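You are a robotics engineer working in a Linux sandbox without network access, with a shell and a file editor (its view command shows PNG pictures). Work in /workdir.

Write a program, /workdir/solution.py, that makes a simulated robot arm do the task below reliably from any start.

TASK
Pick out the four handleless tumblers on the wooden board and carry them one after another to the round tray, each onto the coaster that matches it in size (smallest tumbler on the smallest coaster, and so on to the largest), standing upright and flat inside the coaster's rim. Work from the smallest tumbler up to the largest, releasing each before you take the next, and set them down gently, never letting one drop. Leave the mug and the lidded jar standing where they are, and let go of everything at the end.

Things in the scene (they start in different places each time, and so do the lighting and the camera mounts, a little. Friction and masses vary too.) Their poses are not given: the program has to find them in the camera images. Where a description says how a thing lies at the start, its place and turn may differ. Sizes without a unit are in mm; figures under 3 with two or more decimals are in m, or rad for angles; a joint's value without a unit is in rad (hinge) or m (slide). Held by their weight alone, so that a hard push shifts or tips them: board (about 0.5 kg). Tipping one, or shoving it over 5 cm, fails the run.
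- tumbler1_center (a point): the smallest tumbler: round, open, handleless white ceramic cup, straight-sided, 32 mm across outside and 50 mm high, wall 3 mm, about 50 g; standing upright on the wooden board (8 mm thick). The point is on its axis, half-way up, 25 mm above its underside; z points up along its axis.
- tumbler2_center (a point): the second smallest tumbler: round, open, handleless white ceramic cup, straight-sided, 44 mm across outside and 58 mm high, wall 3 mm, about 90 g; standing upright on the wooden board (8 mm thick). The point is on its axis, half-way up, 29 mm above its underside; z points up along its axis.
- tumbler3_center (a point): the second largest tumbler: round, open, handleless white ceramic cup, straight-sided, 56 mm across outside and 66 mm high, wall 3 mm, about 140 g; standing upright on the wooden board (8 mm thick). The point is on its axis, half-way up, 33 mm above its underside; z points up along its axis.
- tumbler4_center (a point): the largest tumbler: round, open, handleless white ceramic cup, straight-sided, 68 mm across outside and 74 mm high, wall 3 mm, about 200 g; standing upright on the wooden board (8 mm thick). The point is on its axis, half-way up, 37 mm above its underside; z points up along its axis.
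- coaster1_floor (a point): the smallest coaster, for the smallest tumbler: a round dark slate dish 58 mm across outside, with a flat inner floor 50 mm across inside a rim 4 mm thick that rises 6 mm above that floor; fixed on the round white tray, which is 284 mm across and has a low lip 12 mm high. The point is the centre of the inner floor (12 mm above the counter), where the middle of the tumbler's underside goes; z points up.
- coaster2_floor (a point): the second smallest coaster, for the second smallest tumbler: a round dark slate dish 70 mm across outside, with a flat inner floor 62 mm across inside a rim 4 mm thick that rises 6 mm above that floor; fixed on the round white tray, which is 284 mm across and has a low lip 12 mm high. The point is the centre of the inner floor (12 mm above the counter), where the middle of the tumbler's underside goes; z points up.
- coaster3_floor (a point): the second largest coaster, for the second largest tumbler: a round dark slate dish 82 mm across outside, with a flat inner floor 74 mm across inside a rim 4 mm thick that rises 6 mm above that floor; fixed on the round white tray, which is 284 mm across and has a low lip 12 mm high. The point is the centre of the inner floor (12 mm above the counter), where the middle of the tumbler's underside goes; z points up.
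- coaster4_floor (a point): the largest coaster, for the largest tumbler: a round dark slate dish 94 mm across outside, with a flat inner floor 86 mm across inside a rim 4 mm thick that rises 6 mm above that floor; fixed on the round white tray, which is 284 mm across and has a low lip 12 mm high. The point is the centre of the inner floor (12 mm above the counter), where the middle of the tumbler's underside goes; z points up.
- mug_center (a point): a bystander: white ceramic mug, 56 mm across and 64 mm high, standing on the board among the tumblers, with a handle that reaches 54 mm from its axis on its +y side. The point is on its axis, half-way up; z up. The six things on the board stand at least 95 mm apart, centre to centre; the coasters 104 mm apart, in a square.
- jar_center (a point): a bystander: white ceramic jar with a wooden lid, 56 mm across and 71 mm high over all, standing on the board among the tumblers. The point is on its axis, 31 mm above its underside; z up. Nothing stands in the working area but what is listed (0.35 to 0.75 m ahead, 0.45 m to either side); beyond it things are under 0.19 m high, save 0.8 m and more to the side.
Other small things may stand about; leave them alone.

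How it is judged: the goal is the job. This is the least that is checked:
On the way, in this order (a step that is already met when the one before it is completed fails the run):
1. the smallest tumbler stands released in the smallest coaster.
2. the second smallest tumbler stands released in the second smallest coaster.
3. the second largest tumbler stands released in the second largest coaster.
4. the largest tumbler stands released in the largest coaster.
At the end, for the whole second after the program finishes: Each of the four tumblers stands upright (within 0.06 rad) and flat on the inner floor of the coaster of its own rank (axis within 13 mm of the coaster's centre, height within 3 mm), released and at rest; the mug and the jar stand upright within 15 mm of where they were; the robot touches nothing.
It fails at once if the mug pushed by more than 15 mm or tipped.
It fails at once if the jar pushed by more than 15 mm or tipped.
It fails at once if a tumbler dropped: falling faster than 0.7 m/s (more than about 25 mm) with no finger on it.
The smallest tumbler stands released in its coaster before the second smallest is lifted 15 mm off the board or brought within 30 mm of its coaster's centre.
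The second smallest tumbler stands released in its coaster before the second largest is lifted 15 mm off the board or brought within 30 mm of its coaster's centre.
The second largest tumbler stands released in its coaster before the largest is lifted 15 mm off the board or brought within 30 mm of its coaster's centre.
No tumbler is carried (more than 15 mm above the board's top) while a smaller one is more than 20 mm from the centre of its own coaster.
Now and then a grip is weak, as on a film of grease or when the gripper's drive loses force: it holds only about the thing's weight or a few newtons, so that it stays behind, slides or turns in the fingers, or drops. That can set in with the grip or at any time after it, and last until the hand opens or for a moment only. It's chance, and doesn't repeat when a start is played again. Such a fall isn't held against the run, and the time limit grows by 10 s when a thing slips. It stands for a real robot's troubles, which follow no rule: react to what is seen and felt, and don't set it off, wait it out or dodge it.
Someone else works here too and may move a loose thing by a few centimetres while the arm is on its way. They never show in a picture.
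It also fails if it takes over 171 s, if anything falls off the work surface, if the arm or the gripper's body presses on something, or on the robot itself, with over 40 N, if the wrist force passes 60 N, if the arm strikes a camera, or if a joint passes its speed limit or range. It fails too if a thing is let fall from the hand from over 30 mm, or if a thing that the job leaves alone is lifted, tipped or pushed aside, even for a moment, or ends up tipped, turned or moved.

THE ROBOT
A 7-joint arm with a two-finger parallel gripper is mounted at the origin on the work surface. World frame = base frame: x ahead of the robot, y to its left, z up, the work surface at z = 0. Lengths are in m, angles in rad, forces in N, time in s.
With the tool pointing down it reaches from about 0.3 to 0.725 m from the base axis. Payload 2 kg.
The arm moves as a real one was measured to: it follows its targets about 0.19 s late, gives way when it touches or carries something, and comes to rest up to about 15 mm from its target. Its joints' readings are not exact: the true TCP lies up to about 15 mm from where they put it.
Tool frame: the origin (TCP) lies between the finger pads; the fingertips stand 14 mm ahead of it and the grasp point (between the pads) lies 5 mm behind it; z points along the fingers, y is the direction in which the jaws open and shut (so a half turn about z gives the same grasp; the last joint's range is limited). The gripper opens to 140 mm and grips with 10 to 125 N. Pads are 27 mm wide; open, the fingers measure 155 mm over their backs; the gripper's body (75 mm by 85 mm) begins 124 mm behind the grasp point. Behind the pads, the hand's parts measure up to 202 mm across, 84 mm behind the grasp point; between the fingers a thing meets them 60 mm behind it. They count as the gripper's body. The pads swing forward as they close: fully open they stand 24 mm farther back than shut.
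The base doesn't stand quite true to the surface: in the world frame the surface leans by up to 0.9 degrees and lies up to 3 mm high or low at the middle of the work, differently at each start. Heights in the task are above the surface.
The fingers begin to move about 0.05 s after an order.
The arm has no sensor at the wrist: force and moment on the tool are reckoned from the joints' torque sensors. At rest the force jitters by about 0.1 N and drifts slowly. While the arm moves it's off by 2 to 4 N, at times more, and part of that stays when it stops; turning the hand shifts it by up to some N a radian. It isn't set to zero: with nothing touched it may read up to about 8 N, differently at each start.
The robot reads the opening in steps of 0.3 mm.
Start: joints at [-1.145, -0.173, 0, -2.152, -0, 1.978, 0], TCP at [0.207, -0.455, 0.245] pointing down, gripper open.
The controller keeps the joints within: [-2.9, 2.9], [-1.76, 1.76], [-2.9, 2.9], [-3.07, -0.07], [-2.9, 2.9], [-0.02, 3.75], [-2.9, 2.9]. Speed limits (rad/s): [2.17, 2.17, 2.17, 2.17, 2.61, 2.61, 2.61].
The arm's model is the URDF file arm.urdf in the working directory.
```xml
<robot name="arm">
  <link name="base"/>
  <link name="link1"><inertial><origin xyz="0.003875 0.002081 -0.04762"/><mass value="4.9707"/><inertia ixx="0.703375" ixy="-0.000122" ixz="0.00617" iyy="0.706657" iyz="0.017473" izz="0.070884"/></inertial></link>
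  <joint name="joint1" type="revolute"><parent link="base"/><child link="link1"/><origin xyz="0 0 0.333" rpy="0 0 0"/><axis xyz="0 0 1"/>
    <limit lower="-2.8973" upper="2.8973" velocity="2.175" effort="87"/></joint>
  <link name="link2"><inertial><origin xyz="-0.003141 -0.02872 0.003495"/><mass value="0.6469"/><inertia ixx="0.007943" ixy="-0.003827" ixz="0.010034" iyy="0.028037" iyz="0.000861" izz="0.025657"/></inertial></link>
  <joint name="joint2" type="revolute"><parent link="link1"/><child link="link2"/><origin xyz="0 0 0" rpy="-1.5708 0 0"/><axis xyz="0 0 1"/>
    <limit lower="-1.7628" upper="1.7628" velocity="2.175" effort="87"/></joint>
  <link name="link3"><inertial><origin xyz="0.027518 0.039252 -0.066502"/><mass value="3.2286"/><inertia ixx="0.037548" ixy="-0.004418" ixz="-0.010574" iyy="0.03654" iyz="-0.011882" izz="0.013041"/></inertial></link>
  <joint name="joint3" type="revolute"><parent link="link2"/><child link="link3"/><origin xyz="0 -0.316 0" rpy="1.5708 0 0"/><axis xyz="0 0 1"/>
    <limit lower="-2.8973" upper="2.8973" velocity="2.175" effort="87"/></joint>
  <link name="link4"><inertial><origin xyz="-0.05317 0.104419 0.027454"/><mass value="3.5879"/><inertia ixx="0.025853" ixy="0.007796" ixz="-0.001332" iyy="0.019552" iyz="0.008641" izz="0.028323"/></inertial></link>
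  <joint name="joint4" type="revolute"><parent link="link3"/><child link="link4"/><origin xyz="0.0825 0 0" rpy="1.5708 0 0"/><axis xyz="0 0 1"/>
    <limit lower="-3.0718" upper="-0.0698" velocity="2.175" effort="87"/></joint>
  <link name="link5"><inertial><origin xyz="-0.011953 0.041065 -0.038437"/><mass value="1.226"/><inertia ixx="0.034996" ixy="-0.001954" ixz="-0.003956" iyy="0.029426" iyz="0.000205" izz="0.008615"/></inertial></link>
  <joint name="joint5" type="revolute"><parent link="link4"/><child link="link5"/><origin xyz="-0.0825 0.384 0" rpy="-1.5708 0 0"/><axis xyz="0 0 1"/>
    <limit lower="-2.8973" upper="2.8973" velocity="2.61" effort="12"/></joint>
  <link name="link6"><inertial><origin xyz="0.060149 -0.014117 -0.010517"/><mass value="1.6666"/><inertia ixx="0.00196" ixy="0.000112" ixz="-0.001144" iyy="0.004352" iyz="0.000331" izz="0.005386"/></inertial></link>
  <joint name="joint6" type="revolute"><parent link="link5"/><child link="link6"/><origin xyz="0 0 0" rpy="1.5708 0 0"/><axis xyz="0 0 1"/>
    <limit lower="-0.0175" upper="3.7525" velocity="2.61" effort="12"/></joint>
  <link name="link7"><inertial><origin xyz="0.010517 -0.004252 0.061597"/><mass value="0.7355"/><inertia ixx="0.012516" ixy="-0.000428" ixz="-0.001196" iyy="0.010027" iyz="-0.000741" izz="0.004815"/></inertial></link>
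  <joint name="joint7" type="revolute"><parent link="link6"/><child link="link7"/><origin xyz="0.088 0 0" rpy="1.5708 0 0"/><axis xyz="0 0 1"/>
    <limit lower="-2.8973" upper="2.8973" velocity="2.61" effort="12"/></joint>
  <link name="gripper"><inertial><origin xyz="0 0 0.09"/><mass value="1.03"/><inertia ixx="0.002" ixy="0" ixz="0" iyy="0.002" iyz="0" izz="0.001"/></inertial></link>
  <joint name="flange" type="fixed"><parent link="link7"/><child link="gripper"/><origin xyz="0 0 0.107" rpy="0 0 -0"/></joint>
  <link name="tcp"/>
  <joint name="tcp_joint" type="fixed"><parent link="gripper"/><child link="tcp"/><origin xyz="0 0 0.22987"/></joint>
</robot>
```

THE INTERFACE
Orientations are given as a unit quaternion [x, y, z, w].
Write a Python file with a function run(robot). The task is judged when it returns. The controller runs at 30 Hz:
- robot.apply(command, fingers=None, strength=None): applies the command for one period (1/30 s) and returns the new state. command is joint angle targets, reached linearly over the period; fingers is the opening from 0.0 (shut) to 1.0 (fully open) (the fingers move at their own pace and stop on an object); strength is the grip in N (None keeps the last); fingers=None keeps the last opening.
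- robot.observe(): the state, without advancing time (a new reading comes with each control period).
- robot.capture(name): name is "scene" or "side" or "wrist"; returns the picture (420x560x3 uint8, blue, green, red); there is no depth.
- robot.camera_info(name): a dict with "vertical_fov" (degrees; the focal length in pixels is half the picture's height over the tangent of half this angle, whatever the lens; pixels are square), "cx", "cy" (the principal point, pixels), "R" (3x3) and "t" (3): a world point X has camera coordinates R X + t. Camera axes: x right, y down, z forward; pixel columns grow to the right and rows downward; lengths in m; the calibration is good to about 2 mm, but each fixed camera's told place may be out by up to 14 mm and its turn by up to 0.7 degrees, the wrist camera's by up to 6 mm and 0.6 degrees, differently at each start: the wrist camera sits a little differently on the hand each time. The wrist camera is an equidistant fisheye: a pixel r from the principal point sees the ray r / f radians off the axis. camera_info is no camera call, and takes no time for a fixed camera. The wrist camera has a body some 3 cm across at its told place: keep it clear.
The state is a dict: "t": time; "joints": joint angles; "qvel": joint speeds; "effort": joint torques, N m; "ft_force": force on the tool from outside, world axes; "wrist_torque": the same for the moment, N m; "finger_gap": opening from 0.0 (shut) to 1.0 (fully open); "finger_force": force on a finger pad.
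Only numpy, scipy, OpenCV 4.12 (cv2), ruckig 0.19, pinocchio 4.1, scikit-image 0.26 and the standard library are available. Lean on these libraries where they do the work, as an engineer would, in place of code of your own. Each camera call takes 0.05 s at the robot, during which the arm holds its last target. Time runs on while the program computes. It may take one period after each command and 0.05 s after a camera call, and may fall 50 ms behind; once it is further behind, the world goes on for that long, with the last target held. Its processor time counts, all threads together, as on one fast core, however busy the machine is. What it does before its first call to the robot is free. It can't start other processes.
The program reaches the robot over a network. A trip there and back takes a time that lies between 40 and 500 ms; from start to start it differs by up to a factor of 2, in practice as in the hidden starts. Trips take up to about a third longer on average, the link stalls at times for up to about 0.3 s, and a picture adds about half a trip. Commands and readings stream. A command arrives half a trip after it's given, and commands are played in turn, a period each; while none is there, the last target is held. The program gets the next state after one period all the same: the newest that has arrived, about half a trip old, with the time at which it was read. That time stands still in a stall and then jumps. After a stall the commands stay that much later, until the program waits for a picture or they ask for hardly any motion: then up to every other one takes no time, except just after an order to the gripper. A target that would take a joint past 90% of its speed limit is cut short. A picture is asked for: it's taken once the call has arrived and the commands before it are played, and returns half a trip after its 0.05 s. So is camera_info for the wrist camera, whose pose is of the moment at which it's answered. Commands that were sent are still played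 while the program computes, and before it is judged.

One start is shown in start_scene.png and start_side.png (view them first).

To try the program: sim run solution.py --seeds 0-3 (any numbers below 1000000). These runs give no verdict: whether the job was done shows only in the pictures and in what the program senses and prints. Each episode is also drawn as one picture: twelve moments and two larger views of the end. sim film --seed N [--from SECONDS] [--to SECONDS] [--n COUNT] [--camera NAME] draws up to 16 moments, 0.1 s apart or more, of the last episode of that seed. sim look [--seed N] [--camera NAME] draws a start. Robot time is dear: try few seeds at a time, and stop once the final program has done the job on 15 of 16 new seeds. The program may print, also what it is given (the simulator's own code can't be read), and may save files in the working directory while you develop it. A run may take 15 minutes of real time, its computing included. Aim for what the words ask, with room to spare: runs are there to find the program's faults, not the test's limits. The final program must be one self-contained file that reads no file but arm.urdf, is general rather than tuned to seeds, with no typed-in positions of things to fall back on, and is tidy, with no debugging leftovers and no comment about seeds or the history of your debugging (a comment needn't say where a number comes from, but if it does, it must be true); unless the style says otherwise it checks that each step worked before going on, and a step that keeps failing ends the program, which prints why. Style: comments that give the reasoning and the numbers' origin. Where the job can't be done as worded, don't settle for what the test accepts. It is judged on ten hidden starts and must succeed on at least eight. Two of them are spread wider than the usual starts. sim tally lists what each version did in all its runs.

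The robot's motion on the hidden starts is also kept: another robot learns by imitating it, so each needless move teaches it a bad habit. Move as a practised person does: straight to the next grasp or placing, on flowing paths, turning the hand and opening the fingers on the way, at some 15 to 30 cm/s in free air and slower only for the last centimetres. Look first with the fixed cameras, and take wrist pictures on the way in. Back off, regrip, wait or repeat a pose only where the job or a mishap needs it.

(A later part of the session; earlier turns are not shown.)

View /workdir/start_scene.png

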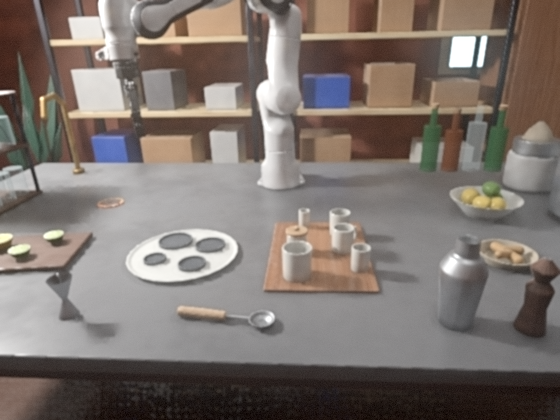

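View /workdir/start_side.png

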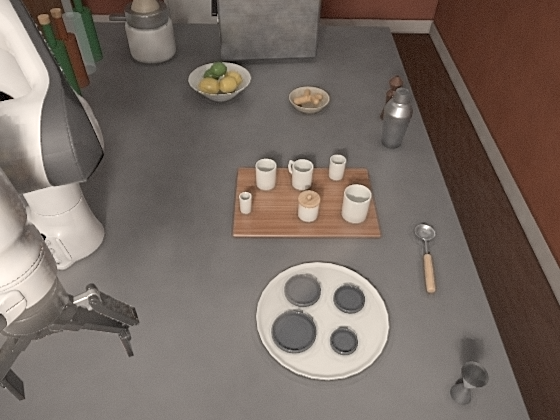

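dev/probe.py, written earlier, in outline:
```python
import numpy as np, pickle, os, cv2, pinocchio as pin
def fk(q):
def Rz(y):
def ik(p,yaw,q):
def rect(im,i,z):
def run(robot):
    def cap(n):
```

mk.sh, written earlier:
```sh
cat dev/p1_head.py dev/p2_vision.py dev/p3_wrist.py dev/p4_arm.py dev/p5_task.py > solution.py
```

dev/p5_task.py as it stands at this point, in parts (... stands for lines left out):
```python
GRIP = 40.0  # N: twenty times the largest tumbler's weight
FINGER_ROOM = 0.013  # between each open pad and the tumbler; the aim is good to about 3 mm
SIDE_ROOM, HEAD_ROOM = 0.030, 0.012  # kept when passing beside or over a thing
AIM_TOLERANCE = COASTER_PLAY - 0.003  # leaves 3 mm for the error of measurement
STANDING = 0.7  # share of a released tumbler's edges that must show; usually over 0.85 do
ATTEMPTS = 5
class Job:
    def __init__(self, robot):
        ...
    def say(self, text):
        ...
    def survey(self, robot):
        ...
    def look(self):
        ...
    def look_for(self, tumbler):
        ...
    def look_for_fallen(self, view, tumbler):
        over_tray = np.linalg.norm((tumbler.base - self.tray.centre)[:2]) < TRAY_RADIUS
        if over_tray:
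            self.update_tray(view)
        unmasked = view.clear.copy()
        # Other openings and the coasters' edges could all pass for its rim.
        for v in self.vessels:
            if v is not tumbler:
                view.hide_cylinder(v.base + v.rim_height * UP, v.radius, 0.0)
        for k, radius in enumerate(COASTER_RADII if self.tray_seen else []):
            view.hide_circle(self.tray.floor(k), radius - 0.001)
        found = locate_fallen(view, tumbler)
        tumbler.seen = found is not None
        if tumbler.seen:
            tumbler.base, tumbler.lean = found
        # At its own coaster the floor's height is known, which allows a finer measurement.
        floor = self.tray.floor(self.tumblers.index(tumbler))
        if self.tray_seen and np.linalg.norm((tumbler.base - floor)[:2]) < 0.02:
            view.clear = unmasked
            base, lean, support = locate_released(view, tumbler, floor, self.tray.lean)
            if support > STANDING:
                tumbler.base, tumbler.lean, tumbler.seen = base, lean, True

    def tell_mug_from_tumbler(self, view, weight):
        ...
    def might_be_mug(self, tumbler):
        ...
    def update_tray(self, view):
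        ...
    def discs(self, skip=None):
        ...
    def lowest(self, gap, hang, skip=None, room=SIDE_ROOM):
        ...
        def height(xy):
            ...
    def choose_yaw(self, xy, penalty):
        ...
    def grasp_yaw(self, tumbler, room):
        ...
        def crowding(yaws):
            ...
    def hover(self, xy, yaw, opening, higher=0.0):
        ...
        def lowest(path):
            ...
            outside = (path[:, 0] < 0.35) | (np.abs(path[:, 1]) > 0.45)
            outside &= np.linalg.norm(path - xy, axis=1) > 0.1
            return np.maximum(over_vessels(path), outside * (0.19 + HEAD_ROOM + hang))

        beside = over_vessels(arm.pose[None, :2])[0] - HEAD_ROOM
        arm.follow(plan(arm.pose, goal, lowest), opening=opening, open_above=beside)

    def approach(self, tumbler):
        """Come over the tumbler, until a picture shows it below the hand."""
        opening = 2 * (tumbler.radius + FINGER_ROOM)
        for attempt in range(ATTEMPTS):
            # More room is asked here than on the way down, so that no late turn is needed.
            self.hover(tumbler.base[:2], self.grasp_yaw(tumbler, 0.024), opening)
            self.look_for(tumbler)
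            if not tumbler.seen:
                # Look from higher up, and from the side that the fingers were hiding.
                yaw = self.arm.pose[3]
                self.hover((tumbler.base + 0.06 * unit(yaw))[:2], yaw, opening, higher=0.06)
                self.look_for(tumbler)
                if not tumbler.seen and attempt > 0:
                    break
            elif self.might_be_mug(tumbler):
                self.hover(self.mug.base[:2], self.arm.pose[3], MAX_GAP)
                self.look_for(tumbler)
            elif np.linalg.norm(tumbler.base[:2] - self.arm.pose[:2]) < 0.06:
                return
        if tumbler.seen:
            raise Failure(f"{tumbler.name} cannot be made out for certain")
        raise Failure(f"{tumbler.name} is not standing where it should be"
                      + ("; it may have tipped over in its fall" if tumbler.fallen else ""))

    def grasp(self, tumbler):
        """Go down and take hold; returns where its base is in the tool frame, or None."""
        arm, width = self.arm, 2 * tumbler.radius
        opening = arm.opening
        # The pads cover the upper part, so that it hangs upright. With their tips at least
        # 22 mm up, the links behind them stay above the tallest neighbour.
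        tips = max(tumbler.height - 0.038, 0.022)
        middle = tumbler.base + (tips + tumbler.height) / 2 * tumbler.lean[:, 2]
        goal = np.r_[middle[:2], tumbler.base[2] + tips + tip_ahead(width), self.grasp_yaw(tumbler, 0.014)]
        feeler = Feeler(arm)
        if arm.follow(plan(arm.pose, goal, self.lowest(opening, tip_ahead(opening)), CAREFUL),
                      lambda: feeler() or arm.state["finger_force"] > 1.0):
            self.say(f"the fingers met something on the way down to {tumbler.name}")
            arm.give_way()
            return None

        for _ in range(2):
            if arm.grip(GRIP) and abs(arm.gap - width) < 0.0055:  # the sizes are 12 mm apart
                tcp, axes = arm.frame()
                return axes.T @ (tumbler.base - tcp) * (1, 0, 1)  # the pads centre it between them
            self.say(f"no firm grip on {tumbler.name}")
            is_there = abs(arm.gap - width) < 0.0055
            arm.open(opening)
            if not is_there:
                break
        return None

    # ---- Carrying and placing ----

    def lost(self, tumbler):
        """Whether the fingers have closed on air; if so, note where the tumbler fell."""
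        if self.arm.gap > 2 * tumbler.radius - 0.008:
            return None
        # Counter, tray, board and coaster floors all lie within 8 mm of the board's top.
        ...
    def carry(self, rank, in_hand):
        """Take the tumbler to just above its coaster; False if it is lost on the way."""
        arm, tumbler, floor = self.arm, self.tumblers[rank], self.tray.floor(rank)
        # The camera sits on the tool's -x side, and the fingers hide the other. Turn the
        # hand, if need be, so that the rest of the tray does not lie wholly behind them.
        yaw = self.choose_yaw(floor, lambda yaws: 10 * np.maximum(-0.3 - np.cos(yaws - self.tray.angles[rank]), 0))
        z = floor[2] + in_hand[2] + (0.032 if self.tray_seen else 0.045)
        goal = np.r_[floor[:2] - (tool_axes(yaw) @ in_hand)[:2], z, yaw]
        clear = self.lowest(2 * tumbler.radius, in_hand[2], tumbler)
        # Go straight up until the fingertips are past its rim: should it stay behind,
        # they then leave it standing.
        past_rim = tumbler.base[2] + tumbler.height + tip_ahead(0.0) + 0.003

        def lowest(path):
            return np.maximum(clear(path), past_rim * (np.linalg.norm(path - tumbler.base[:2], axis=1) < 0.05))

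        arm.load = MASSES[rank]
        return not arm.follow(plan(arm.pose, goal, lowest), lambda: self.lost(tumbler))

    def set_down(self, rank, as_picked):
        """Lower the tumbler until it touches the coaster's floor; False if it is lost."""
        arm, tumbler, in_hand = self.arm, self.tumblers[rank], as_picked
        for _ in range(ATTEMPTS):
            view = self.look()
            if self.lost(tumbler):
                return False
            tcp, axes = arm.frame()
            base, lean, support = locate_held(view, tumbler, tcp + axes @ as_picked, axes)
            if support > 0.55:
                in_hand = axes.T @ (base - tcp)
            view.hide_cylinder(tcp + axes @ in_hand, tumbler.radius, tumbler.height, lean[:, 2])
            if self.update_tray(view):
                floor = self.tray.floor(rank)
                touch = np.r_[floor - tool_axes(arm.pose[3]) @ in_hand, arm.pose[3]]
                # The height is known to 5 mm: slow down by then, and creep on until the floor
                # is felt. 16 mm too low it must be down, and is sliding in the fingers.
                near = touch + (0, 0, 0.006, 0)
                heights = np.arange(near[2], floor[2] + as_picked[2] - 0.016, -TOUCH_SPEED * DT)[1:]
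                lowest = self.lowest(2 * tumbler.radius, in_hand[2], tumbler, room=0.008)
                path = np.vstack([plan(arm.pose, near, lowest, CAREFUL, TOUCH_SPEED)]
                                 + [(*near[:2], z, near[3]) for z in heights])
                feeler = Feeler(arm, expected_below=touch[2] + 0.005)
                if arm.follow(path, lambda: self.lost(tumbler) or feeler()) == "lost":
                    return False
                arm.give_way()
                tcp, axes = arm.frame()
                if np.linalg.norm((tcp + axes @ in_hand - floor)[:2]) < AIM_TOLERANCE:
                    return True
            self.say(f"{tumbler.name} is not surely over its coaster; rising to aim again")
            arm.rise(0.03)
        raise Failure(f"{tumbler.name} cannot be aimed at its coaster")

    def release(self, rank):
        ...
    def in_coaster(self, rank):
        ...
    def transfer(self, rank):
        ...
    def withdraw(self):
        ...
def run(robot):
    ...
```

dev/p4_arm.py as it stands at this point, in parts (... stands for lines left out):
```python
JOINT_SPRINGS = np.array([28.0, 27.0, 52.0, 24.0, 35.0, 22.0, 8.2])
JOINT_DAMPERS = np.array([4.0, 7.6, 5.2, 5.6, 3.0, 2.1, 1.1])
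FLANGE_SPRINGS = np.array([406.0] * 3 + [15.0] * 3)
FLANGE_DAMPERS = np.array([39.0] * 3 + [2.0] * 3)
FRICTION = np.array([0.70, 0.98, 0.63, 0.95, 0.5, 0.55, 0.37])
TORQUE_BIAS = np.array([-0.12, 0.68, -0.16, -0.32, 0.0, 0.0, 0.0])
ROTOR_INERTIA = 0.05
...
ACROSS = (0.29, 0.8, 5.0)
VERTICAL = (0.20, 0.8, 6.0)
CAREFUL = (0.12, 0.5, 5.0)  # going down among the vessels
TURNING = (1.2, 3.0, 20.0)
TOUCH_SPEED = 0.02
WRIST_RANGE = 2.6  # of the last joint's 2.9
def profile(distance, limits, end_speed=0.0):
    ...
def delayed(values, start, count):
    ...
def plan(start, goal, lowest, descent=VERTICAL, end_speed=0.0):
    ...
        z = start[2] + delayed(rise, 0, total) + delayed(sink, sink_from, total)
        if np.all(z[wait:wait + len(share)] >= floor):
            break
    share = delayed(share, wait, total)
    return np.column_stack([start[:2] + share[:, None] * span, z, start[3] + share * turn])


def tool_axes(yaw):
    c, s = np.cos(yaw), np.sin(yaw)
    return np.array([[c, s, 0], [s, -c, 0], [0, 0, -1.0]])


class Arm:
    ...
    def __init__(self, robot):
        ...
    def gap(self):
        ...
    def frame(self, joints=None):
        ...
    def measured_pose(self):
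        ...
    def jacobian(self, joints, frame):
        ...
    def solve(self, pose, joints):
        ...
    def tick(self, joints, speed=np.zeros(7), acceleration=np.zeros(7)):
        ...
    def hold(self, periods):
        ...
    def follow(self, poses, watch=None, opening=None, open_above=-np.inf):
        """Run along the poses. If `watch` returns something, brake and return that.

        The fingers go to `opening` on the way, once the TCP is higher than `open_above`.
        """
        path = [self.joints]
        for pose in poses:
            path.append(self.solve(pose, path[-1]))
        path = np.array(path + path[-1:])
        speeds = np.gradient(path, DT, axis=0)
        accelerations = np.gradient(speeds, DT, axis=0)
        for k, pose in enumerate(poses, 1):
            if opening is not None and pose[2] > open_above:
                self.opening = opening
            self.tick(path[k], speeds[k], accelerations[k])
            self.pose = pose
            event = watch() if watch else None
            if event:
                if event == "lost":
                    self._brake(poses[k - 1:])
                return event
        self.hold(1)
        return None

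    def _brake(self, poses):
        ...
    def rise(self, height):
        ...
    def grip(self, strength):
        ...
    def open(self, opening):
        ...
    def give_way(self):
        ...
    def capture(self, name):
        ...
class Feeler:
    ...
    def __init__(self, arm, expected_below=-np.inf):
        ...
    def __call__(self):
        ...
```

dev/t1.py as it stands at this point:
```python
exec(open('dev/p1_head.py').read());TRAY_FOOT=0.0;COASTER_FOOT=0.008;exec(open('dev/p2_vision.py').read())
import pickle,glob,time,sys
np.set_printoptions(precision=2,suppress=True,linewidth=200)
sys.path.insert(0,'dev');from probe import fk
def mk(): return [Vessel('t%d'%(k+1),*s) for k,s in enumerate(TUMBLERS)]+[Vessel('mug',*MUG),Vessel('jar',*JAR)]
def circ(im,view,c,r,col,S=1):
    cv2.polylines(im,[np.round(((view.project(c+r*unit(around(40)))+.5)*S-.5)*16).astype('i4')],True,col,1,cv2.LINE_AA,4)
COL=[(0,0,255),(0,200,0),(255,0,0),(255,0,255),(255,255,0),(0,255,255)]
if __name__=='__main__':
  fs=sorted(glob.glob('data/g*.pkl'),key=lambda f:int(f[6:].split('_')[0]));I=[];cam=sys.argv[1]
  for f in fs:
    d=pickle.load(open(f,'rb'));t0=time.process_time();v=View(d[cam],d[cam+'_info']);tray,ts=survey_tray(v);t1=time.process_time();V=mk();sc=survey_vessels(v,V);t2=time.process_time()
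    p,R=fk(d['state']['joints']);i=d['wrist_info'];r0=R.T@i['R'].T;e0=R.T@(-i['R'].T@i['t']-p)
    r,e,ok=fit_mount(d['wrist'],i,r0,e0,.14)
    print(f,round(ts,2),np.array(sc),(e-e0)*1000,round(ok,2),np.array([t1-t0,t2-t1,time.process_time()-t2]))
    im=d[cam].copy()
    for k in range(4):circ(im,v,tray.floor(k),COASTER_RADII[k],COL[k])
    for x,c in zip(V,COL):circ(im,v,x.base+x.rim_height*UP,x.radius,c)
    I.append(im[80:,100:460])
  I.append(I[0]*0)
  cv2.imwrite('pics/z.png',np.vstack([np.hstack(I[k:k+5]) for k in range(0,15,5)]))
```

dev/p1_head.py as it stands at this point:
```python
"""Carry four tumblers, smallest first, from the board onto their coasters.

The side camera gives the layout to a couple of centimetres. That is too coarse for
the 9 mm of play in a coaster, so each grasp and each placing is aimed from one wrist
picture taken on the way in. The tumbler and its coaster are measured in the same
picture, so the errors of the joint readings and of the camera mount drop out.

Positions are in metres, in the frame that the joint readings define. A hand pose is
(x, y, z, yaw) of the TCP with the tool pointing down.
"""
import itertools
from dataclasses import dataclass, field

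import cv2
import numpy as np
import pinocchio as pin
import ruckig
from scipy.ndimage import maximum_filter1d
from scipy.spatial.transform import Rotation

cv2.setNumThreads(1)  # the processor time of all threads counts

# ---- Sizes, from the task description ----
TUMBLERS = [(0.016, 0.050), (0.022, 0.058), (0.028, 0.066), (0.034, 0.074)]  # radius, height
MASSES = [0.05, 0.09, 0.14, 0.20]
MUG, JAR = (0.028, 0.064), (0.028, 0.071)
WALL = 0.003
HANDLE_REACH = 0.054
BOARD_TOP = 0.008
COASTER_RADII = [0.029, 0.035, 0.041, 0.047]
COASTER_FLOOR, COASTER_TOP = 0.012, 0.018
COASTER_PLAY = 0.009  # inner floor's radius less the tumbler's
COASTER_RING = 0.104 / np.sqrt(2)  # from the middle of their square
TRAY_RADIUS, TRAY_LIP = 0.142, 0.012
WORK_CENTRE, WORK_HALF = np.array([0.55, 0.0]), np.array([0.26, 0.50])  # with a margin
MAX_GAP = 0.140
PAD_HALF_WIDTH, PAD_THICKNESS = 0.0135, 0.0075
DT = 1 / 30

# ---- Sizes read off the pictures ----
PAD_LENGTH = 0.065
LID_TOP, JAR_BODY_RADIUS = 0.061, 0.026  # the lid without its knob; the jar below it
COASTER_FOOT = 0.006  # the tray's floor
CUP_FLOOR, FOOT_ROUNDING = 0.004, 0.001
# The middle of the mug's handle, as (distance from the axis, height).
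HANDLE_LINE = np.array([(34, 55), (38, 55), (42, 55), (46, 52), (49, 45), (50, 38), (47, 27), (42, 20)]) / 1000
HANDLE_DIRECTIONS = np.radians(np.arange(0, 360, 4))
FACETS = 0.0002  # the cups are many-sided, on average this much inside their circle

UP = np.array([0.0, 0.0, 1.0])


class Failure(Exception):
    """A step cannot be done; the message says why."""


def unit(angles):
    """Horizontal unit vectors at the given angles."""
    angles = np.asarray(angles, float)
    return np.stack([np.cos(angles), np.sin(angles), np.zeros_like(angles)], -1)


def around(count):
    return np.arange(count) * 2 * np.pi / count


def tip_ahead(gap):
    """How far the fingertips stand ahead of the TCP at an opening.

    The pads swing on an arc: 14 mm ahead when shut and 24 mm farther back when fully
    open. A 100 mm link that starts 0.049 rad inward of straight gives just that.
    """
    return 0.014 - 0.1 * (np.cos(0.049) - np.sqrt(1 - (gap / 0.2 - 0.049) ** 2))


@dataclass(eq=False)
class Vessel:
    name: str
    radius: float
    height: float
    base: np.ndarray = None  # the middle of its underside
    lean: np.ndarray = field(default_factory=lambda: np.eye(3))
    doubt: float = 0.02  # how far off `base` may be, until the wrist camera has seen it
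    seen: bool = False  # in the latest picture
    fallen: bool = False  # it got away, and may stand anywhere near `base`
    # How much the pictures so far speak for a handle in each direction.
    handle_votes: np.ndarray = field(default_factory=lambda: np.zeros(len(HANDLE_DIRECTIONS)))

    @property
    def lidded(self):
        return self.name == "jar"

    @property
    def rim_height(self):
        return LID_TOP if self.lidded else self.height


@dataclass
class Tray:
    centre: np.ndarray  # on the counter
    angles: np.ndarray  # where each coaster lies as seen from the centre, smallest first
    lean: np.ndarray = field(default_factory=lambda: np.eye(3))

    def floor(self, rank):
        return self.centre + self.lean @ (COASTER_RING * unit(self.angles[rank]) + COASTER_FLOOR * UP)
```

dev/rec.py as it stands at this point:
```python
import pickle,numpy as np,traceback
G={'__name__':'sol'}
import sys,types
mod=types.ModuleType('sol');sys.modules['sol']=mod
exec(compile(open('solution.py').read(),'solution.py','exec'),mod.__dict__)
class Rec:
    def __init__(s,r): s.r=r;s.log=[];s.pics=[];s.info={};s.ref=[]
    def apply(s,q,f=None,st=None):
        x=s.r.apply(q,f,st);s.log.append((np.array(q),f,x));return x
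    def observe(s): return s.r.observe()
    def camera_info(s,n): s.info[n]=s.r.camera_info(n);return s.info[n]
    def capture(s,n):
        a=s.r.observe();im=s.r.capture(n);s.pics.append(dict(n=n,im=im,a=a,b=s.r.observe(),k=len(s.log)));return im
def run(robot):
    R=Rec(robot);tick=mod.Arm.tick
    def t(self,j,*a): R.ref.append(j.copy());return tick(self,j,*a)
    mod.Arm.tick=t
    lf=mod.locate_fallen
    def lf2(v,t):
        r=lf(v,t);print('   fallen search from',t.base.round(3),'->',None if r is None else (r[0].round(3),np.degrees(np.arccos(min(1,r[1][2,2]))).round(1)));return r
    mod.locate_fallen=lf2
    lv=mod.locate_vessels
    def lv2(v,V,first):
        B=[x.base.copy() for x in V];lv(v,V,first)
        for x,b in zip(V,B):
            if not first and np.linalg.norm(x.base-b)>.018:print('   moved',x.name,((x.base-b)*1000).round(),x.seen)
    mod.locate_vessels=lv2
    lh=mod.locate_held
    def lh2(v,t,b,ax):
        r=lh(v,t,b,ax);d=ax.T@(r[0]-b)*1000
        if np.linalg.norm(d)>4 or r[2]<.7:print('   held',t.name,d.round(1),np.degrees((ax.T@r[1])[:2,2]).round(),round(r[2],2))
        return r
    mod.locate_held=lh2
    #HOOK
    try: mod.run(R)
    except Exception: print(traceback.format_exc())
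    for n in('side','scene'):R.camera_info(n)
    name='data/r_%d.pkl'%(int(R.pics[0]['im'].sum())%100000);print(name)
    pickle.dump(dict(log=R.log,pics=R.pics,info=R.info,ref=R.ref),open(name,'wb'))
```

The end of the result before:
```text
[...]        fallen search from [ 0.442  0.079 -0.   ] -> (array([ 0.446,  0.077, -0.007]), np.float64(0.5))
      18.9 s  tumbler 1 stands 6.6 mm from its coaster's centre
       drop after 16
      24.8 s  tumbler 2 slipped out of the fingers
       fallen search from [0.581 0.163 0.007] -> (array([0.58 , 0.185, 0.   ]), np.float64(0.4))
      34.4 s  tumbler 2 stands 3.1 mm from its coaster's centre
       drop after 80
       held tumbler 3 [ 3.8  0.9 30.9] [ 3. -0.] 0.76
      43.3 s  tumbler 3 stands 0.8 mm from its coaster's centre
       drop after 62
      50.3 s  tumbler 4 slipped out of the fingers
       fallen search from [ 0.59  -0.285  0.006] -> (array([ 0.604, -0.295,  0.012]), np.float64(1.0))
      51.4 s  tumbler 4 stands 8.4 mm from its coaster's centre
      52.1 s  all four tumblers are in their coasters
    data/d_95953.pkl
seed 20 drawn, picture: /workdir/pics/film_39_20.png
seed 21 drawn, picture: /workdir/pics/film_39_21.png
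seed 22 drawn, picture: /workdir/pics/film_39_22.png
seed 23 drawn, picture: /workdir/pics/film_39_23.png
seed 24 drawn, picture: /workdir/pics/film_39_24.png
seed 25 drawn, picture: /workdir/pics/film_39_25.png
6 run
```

```bash
cd /workdir; python - <<'E'
import pickle,cv2,numpy as np
I=[]
for n in(41227,39546,14486,87672,87747):
    d=pickle.load(open(f'data/d_{n}.pkl','rb'));I+=[p['im'] for p in d['pics'][-2:]]
I+=[I[0]*0]*2
cv2.imwrite('pics/w0.png',np.vstack([np.hstack(I[k:k+4]) for k in(0,4,8)]))
import glob
for f in sorted(glob.glob('data/r_*')):
    d=pickle.load(open(f,'rb'));o=[];run=0
    for q,fg,s in d['log']:
        run=run+1 if fg==0 and (run or s['finger_force']>30) else 0
        if run>3 and s['finger_force']<33:o.append((round(s['t'],1),round(s['finger_force'])))
    print(f,o[:10])
E
```

View /workdir/pics/w0.png

```text
data/r_14128.pkl []
data/r_16929.pkl []
data/r_25652.pkl [(34.8, 31), (35.0, 29), (35.0, 27), (35.0, 26), (35.0, 25), (35.1, 25), (35.1, 25), (35.2, 25), (35.2, 25), (35.2, 25)]
data/r_29440.pkl [(15.7, 26), (15.7, 18), (15.7, 16), (15.8, 16), (15.8, 15), (15.8, 15), (15.9, 15), (15.9, 15), (15.9, 15), (16.0, 15)]
data/r_4256.pkl []
data/r_44822.pkl [(6.9, 21), (6.9, 12), (6.9, 9), (7.0, 9), (7.0, 9), (7.0, 9), (7.1, 9), (7.1, 9), (7.2, 9), (7.2, 9)]
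data/r_53782.pkl []
data/r_60866.pkl []
data/r_65905.pkl []
data/r_75397.pkl []
data/r_78363.pkl [(7.8, 12), (7.9, 9), (7.9, 6), (7.9, 5)]
data/r_85019.pkl []
data/r_87982.pkl [(13.7, 26), (13.7, 26), (13.7, 17), (13.8, 12), (13.8, 11), (13.8, 10), (13.9, 9), (13.9, 9), (13.9, 7), (14.0, 0)]
data/r_91332.pkl [(13.4, 25), (13.4, 22), (13.5, 21), (13.5, 21), (13.5, 21), (13.6, 21), (13.6, 21), (13.6, 21), (13.7, 21), (13.7, 21)]
data/r_91600.pkl []
data/r_95731.pkl []
```

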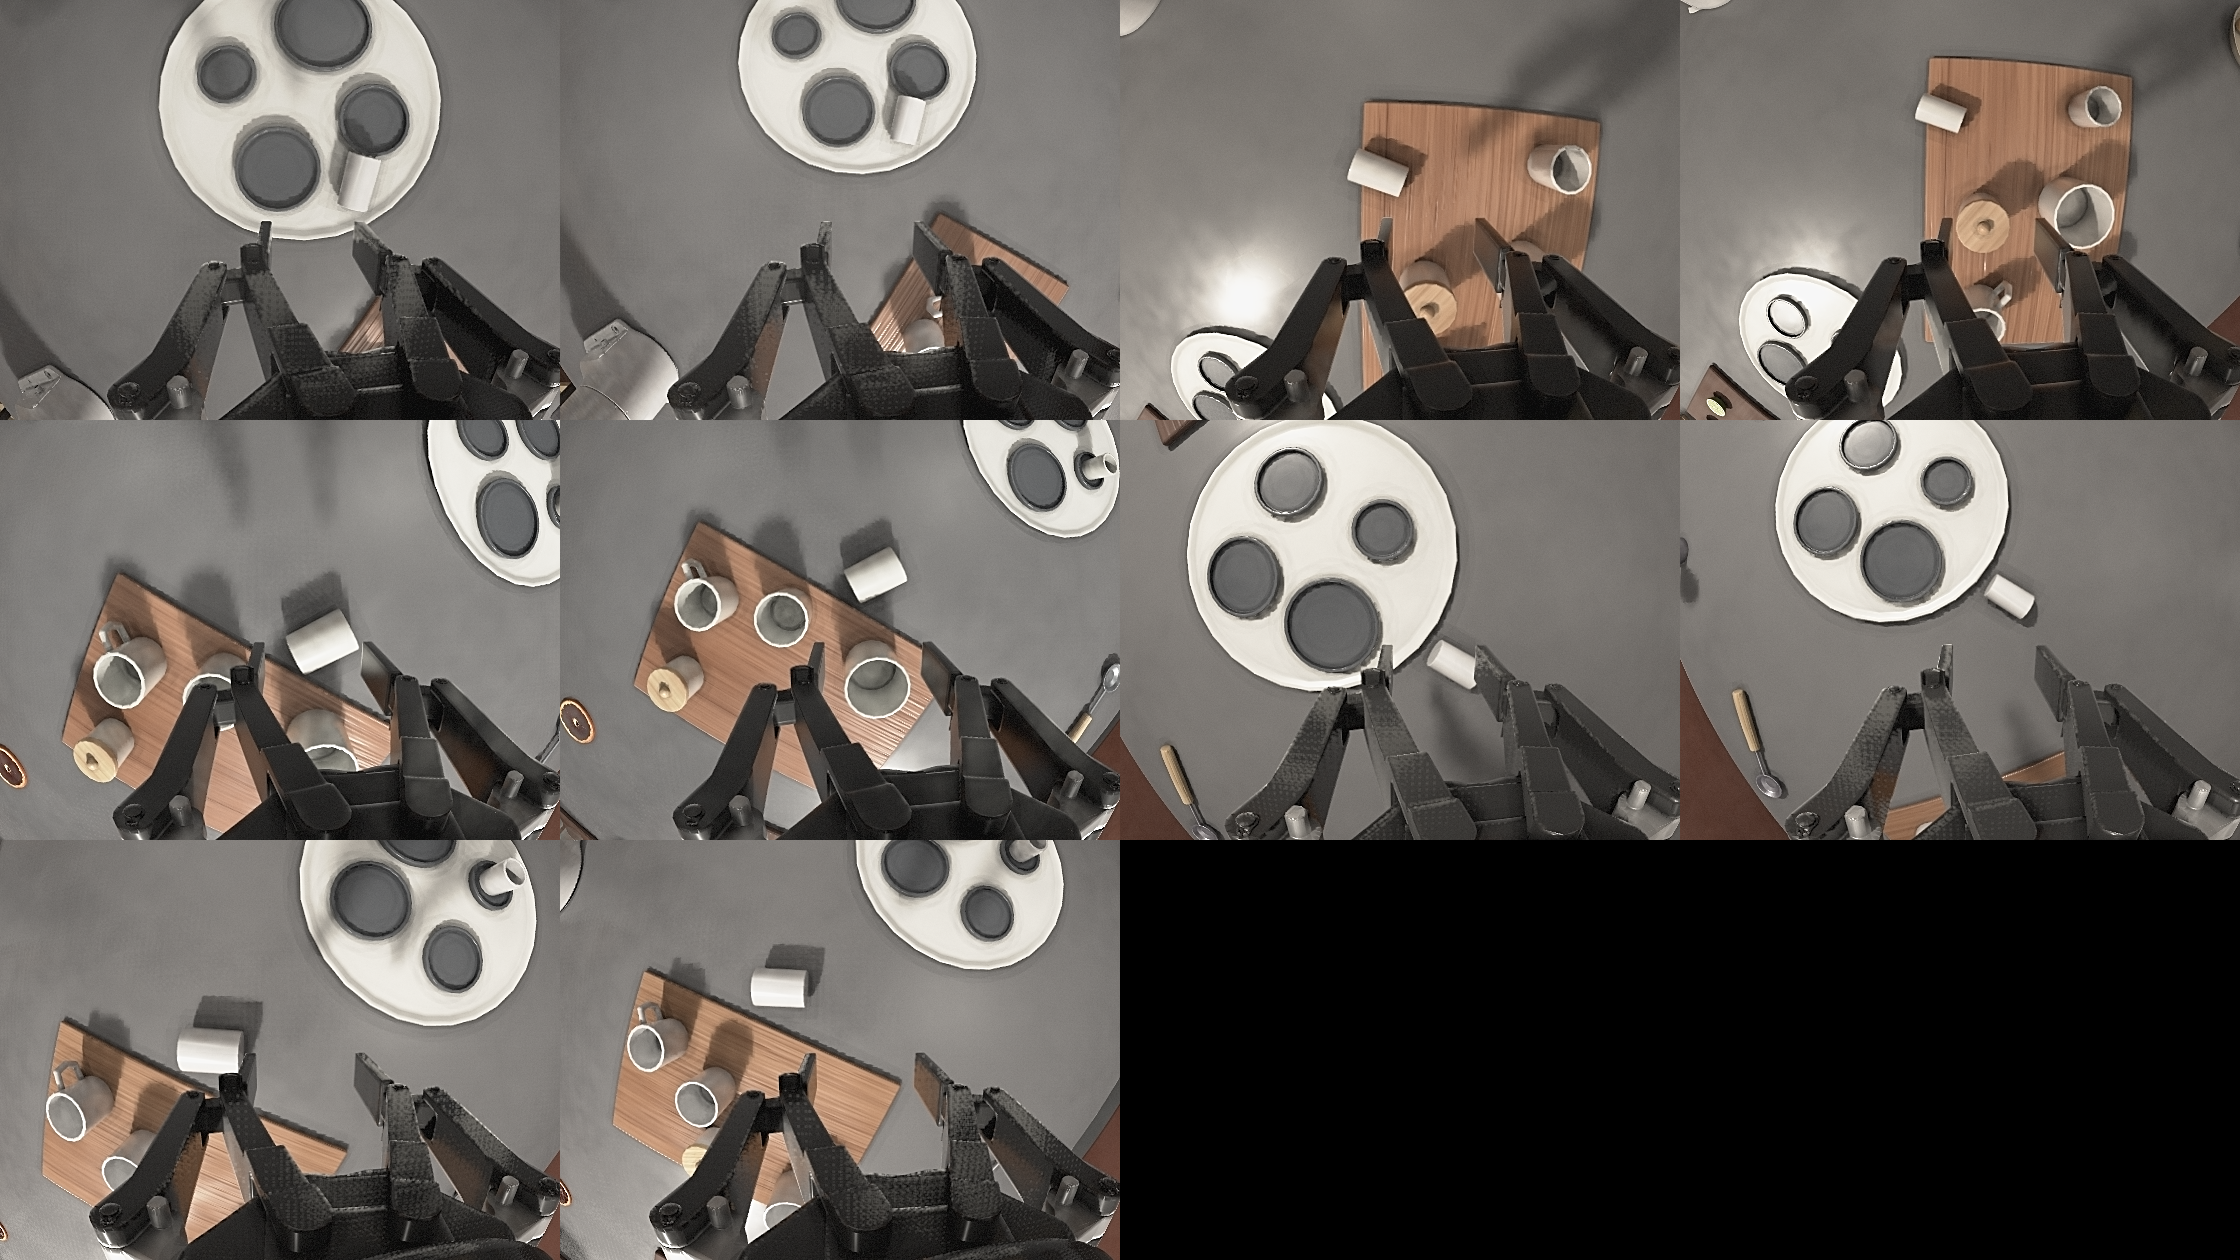

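```bash
cd /workdir; python - <<'E'
import pickle,numpy as np,sys
sys.path.insert(0,'dev');from probe import fk
for n,a in((25652,34.5),(29440,15.3),(44822,6.5),(78363,7.6),(91332,13.)):
    d=pickle.load(open(f'data/r_{n}.pkl','rb'));print(n)
    L=[(s['t'],s['finger_force'],s['finger_gap']*140,fk(s['joints'])[0][2]*1000) for q,f,s in d['log'] if a<s['t']<a+5.2]
    print(' '.join('%.1f:%.0fN/%.1f/z%.0f'%x for x in L[:24:2]+L[24::7]))
E
```

```text
25652
34.5:0N/77.9/z56 34.6:42N/67.3/z56 34.6:42N/67.3/z57 34.7:42N/67.3/z57 34.8:34N/65.3/z57 34.9:34N/65.3/z57 34.9:34N/65.3/z57 35.0:27N/65.3/z57 35.0:25N/65.7/z57 35.1:25N/65.7/z57 35.2:25N/65.7/z58 35.2:25N/65.7/z59 35.3:25N/65.7/z65 35.5:25N/65.7/z92 35.8:25N/65.7/z105 36.0:25N/65.7/z104 36.2:25N/65.7/z105 36.5:25N/65.7/z105 36.7:25N/65.7/z104 37.6:24N/65.3/z90 37.8:24N/65.3/z89 38.0:24N/65.3/z76 38.3:25N/65.3/z68 38.5:25N/65.3/z64 38.8:26N/65.3/z62 39.0:26N/65.3/z61 39.6:0N/94.0/z60
29440
15.3:0N/66.0/z37 15.4:0N/47.5/z37 15.4:39N/42.2/z37 15.5:39N/42.2/z38 15.6:39N/42.2/z38 15.6:44N/41.6/z38 15.7:18N/42.2/z38 15.8:16N/42.2/z38 15.8:15N/42.2/z39 15.9:15N/42.2/z43 16.0:15N/42.2/z50 16.0:15N/42.2/z61 16.1:15N/42.2/z74 16.3:15N/42.2/z114 16.6:15N/42.2/z125 16.8:15N/42.2/z124 17.0:15N/42.2/z124 17.3:15N/42.2/z124 17.5:15N/42.2/z124 17.7:15N/42.2/z125 18.0:15N/42.2/z125 18.2:15N/42.2/z125 18.4:15N/42.2/z111 19.1:15N/42.2/z85 19.3:15N/42.2/z84 19.6:15N/42.2/z70 19.8:15N/42.2/z61 20.1:15N/42.2/z57 20.3:15N/42.2/z52
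44822
6.5:0N/55.8/z53 6.6:0N/37.6/z53 6.6:39N/29.4/z53 6.7:39N/29.4/z54 6.8:39N/29.4/z54 6.8:45N/28.4/z54 6.9:12N/30.0/z54 7.0:9N/30.0/z54 7.0:9N/30.0/z54 7.1:9N/30.0/z54 7.2:9N/30.0/z55 7.2:9N/30.0/z60 7.3:9N/30.0/z64 7.5:9N/30.0/z110 7.8:9N/30.0/z141 8.0:9N/30.0/z141 8.2:9N/30.0/z141 8.5:9N/30.0/z141 8.7:9N/30.0/z141 8.9:9N/30.0/z142 9.2:9N/30.0/z141 9.9:9N/30.0/z92 10.2:9N/30.0/z92 10.4:9N/30.0/z81 10.6:9N/30.0/z58 10.9:9N/30.0/z54 11.1:9N/30.0/z50 11.3:41N/28.7/z48 11.6:41N/28.7/z48
78363
7.6:39N/29.0/z123 7.7:39N/29.0/z123 7.7:39N/29.0/z123 7.8:39N/29.0/z123 7.9:9N/30.0/z123 7.9:5N/30.4/z123 8.0:45N/28.7/z123 8.1:45N/28.7/z123 8.2:45N/28.7/z121 8.2:45N/28.7/z119 8.3:45N/28.7/z111 8.8:45N/28.7/z91 8.8:45N/28.7/z91 9.0:45N/28.7/z91 9.3:45N/28.7/z71 9.5:45N/28.7/z52 9.8:46N/28.7/z48 10.0:46N/28.7/z48 10.6:0N/58.1/z47 10.8:0N/58.1/z48 11.1:0N/67.7/z78 11.3:0N/70.0/z111 11.5:0N/70.0/z116 11.8:0N/70.0/z116 12.0:0N/70.0/z117 12.2:0N/70.0/z117 12.5:0N/70.0/z117 12.7:0N/70.0/z117
91332
13.0:0N/56.1/z37 13.1:40N/41.9/z37 13.2:40N/41.9/z37 13.2:40N/41.9/z37 13.3:42N/41.6/z37 13.4:36N/41.6/z37 13.4:22N/41.9/z37 13.5:21N/41.9/z40 13.6:21N/41.9/z43 13.6:21N/41.9/z49 13.7:21N/41.9/z68 13.8:21N/41.9/z82 13.8:21N/41.9/z92 14.1:21N/41.9/z123 14.3:21N/41.9/z123 14.5:21N/41.9/z123 14.8:21N/41.9/z123 14.9:21N/41.9/z123 15.2:21N/41.9/z122 15.5:21N/41.9/z120 15.7:21N/41.9/z122 15.9:21N/41.9/z117 16.7:21N/41.9/z80 16.9:21N/41.9/z81 17.1:21N/41.9/z78 17.4:21N/41.9/z70 17.6:21N/41.9/z65 17.8:21N/41.9/z61 18.1:21N/41.9/z56
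```

```bash
cd /workdir; python - <<'E'
s=open('dev/p5_task.py').read()
s=s.replace('''            tumbler.base, tumbler.lean = found
''','''            tumbler.base, tumbler.lean = found
            if tumbler.lean[2, 2] > np.cos(0.1):  # upright: its rim's size then gives the height
                upright = replace(tumbler, lean=np.eye(3))
                locate_vessels(view, [upright], first=False)
                if upright.seen and np.linalg.norm((upright.base - tumbler.base)[:2]) < 0.01:
                    tumbler.base, tumbler.lean = upright.base, upright.lean
''')
a=s.index("    def approach");b=s.index("    def grasp(")
s=s[:a]+'''    def approach(self, tumbler):
        """Come over the tumbler, until a picture shows it below the hand."""
        opening = 2 * (tumbler.radius + FINGER_ROOM)
        for _ in range(ATTEMPTS):
            # More room is asked here than on the way down, so that no late turn is needed.
            self.hover(tumbler.base[:2], self.grasp_yaw(tumbler, 0.024), opening)
            self.look_for(tumbler)
            if not tumbler.seen:
                self.search(tumbler, opening)
            elif self.might_be_mug(tumbler):
                self.say("no handle seen yet; looking at the other one of that size")
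                self.hover(self.mug.base[:2], self.arm.pose[3], opening)
                self.look_for(tumbler)
            elif np.linalg.norm(tumbler.base[:2] - self.arm.pose[:2]) < 0.06:
                return
        raise Failure(f"{tumbler.name} cannot be made out for certain")

    def search(self, tumbler, opening):
        """Look from higher up: beyond the fingers, then over the rest of the board."""
        yaw = self.arm.pose[3]
        board = np.mean([v.base for v in self.vessels if v not in self.placed], axis=0)
        for spot in (tumbler.base, (tumbler.base + board) / 2 if tumbler.fallen else board):
            self.hover((spot + 0.06 * unit(yaw))[:2], yaw, opening, higher=0.06)
            self.look_for(tumbler)
            if tumbler.seen:
                return
        raise Failure(f"{tumbler.name} is not standing where it should be"
                      + ("; it may have tipped over in its fall" if tumbler.fallen else ""))

'''+s[b:]
a=s.index("        for _ in range(2):\n            if arm.grip");b=s.index("    # ---- Carrying")
s=s[:a]+'''        if not self.close_on(tumbler):
            return None
        tcp, axes = arm.frame()
        return axes.T @ (tumbler.base - tcp) * (1, 0, 1)  # the pads centre it between them

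    def close_on(self, tumbler):
        """Grip, and check by the opening that it is this tumbler; else open again."""
        arm, width = self.arm, 2 * tumbler.radius
        if arm.grip(GRIP) and abs(arm.gap - width) < 0.0055:  # the sizes are 12 mm apart
            return True
        self.say(f"no firm grip on {tumbler.name}")
        arm.open(width + 2 * FINGER_ROOM)
        return False

'''+s[b:]
s=s.replace('''        arm.load = MASSES[rank]
        return not arm.follow(plan(arm.pose, goal, lowest), lambda: self.lost(tumbler))
''','''        start, forces = arm.pose, []

        def mishap():
            # A grip that fades at the lift is renewed. Later on the coaster is as near a
            # place to put it down as any, so the hand goes on.
            forces.append(arm.state["finger_force"])
            faded = len(forces) > 3 and max(forces[-2:]) < 0.7 * GRIP
            at_start = np.linalg.norm((arm.pose - start)[:2]) < 0.02
            return self.lost(tumbler) or ("weak" if faded and at_start and regrips < 2 else None)

        for regrips in itertools.count():
            arm.load = MASSES[rank]
            forces.clear()
            event = arm.follow(plan(arm.pose, goal, lowest), mishap)
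            if event != "weak":
                return event is None
            self.say(f"the grip on {tumbler.name} has gone weak; putting it back to grip it anew")
            if not self.regrip(tumbler, start, in_hand):
                return False

    def regrip(self, tumbler, pose, in_hand):
        """Stand the tumbler back where it was taken at `pose`, open and close again."""
        arm, width = self.arm, 2 * tumbler.radius
        lowest = self.lowest(width, in_hand[2], tumbler, room=0.008)
        near = pose + (0, 0, 0.006, 0)
        path = np.vstack([plan(arm.pose, near, lowest, CAREFUL, TOUCH_SPEED), creep(near, pose[2] - 0.001)])
        feeler = Feeler(arm)
        event = arm.follow(path, lambda: self.lost(tumbler) or feeler())
        if event == "lost":
            return False
        if event:  # it has slid down in the fingers and stands already
            arm.give_way()
        arm.load = 0.0
        arm.open(width + 2 * FINGER_ROOM)
        return not event and self.close_on(tumbler)
''')
s=s.replace('''                heights = np.arange(near[2], floor[2] + as_picked[2] - 0.016, -TOUCH_SPEED * DT)[1:]
''','').replace('''                path = np.vstack([plan(arm.pose, near, lowest, CAREFUL, TOUCH_SPEED)]
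                                 + [(*near[:2], z, near[3]) for z in heights])''','''                path = np.vstack([plan(arm.pose, near, lowest, CAREFUL, TOUCH_SPEED),
                                  creep(near, floor[2] + as_picked[2] - 0.016)])''')
open('dev/p5_task.py','w').write(s)
s=open('dev/p4_arm.py').read()
s=s.replace('''def tool_axes''','''def creep(pose, down_to):
    """Straight down from the pose at touching speed."""
    return pose - np.arange(0, pose[2] - down_to, TOUCH_SPEED * DT)[1:, None] * (0, 0, 1, 0)


def tool_axes''')
s=s.replace('''                if event == "lost":
''','''                if event != "contact":
''').replace("If `watch` returns something, brake and return that.","If `watch` returns an event, stop (at once on contact) and return it.")
s=s.replace('''        """Run along the poses. If `watch` returns an event, stop (at once on contact) and return it.

''','''        """Run along the poses, or until `watch` returns an event, which is passed on.

        On "contact" the arm stops at once, else it brakes smoothly.
''')
open('dev/p4_arm.py','w').write(s)
s=open('dev/p5_task.py').read()
s=s.replace('''        feeler = Feeler(arm)
        if arm.follow(plan(arm.pose, goal, self.lowest(opening, tip_ahead(opening)), CAREFUL),
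                      lambda: feeler() or arm.state["finger_force"] > 1.0):''','''        path, feeler = plan(arm.pose, goal, self.lowest(opening, tip_ahead(opening)), CAREFUL), Feeler(arm)
        if arm.follow(path, lambda: "contact" if arm.state["finger_force"] > 1.0 else feeler()):''')
open('dev/p5_task.py','w').write(s)
s=open('dev/p1_head.py').read()
s=s.replace("dataclass, field","dataclass, field, replace")
open('dev/p1_head.py','w').write(s)
s=open('dev/rec.py').read()
s=s.replace("""        for x,b in zip(V,B):
            if not first and np.linalg.norm(x.base-b)>.018:print('   moved',x.name,((x.base-b)*1000).round(),x.seen)""","""        c=np.median([x.base-b for x,b in zip(V,B)],axis=0)*first
        for x,b in zip(V,B):
            if np.linalg.norm(x.base-b-c)>.018:print('   moved',first,x.name,((x.base-b-c)*1000).round(),x.seen)""")
open('dev/rec.py','w').write(s)
E
sh dev/mk.sh; mkdir -p old; mv data/r_* old/; sim run dev/rec.py --seeds 7,9,26-31
```

```text
seed 7: ran (42.75 s, 0.62 s of it while the program computed)
  peaks (forces smoothed over 0.04 s; joint_speed as a share of its limit): {'wrist_N': 7.31, 'joint_speed': 0.41}
  printed:
      10.4 s  tumbler 1 stands 1.5 mm from its coaster's centre
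      20.9 s  tumbler 2 stands 2.0 mm from its coaster's centre
      30.8 s  tumbler 3 stands 2.7 mm from its coaster's centre
      40.4 s  tumbler 4 stands 2.8 mm from its coaster's centre
      41.2 s  all four tumblers are in their coasters
    data/r_29440.pkl
seed 9: ran (38.83 s, 0.58 s of it while the program computed)
  peaks (forces smoothed over 0.04 s; joint_speed as a share of its limit): {'wrist_N': 6.2, 'joint_speed': 0.44}
  printed:
       9.9 s  tumbler 1 stands 1.3 mm from its coaster's centre
      18.6 s  tumbler 2 stands 2.7 mm from its coaster's centre
      28.2 s  tumbler 3 stands 0.7 mm from its coaster's centre
      36.5 s  tumbler 4 stands 2.7 mm from its coaster's centre
      37.3 s  all four tumblers are in their coasters
    data/r_60866.pkl
seed 26: ran (43.05 s, 0.57 s of it while the program computed)
  peaks (forces smoothed over 0.04 s; joint_speed as a share of its limit): {'wrist_N': 7.3, 'joint_speed': 0.39}
  printed:
      11.3 s  tumbler 1 stands 2.4 mm from its coaster's centre
      21.4 s  tumbler 2 stands 1.9 mm from its coaster's centre
      30.9 s  tumbler 3 stands 1.9 mm from its coaster's centre
      40.7 s  tumbler 4 stands 1.6 mm from its coaster's centre
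      41.5 s  all four tumblers are in their coasters
    data/r_77982.pkl
seed 27: ran (40.67 s, 0.59 s of it while the program computed)
  peaks (forces smoothed over 0.04 s; joint_speed as a share of its limit): {'wrist_N': 6.45, 'joint_speed': 0.57}
  printed:
      11.0 s  tumbler 1 stands 2.1 mm from its coaster's centre
      20.3 s  tumbler 2 stands 1.1 mm from its coaster's centre
      28.6 s  tumbler 3 stands 2.3 mm from its coaster's centre
      38.3 s  tumbler 4 stands 3.0 mm from its coaster's centre
      39.1 s  all four tumblers are in their coasters
    data/r_16358.pkl
seed 28: ran (39.94 s, 0.64 s of it while the program computed)
  peaks (forces smoothed over 0.04 s; joint_speed as a share of its limit): {'wrist_N': 5.92, 'joint_speed': 0.49}
  printed:
      12.1 s  tumbler 1 stands 1.6 mm from its coaster's centre
      20.5 s  tumbler 2 stands 2.1 mm from its coaster's centre
      28.9 s  tumbler 3 stands 2.5 mm from its coaster's centre
      37.6 s  tumbler 4 stands 1.8 mm from its coaster's centre
      38.4 s  all four tumblers are in their coasters
    data/r_24925.pkl
seed 29: ran (39.58 s, 0.63 s of it while the program computed)
  peaks (forces smoothed over 0.04 s; joint_speed as a share of its limit): {'wrist_N': 6.93, 'joint_speed': 0.49}
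  printed:
      10.6 s  tumbler 1 stands 2.4 mm from its coaster's centre
       held tumbler 2 [ 0.6 -0.3  6.9] [-1.  0.] 0.99
      19.9 s  tumbler 2 stands 1.3 mm from its coaster's centre
      28.6 s  tumbler 3 stands 0.8 mm from its coaster's centre
      37.3 s  tumbler 4 stands 1.7 mm from its coaster's centre
      38.1 s  all four tumblers are in their coasters
    data/r_96574.pkl
seed 30: ran (41.46 s, 0.62 s of it while the program computed)
  peaks (forces smoothed over 0.04 s; joint_speed as a share of its limit): {'wrist_N': 6.51, 'joint_speed': 0.38}
  printed:
      10.9 s  tumbler 1 stands 0.9 mm from its coaster's centre
      20.7 s  tumbler 2 stands 2.1 mm from its coaster's centre
      30.6 s  tumbler 3 stands 1.5 mm from its coaster's centre
      39.0 s  tumbler 4 stands 2.3 mm from its coaster's centre
      39.8 s  all four tumblers are in their coasters
    data/r_43705.pkl
seed 31: ran (36.21 s, 0.62 s of it while the program computed)
  peaks (forces smoothed over 0.04 s; joint_speed as a share of its limit): {'wrist_N': 7.57, 'joint_speed': 0.54}
  printed:
       9.3 s  tumbler 1 stands 1.9 mm from its coaster's centre
      18.3 s  tumbler 2 stands 1.1 mm from its coaster's centre
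      26.3 s  tumbler 3 stands 2.0 mm from its coaster's centre
      34.0 s  tumbler 4 stands 1.9 mm from its coaster's centre
      34.8 s  all four tumblers are in their coasters
    data/r_68713.pkl
seed 7 drawn, picture: /workdir/pics/film_47_7.png
seed 9 drawn, picture: /workdir/pics/film_47_9.png
seed 26 drawn, picture: /workdir/pics/film_47_26.png
seed 27 drawn, picture: /workdir/pics/film_47_27.png
seed 28 drawn, picture: /workdir/pics/film_47_28.png
seed 29 drawn, picture: /workdir/pics/film_47_29.png
seed 30 drawn, picture: /workdir/pics/film_47_30.png
seed 31 drawn, picture: /workdir/pics/film_47_31.png
8 run
```

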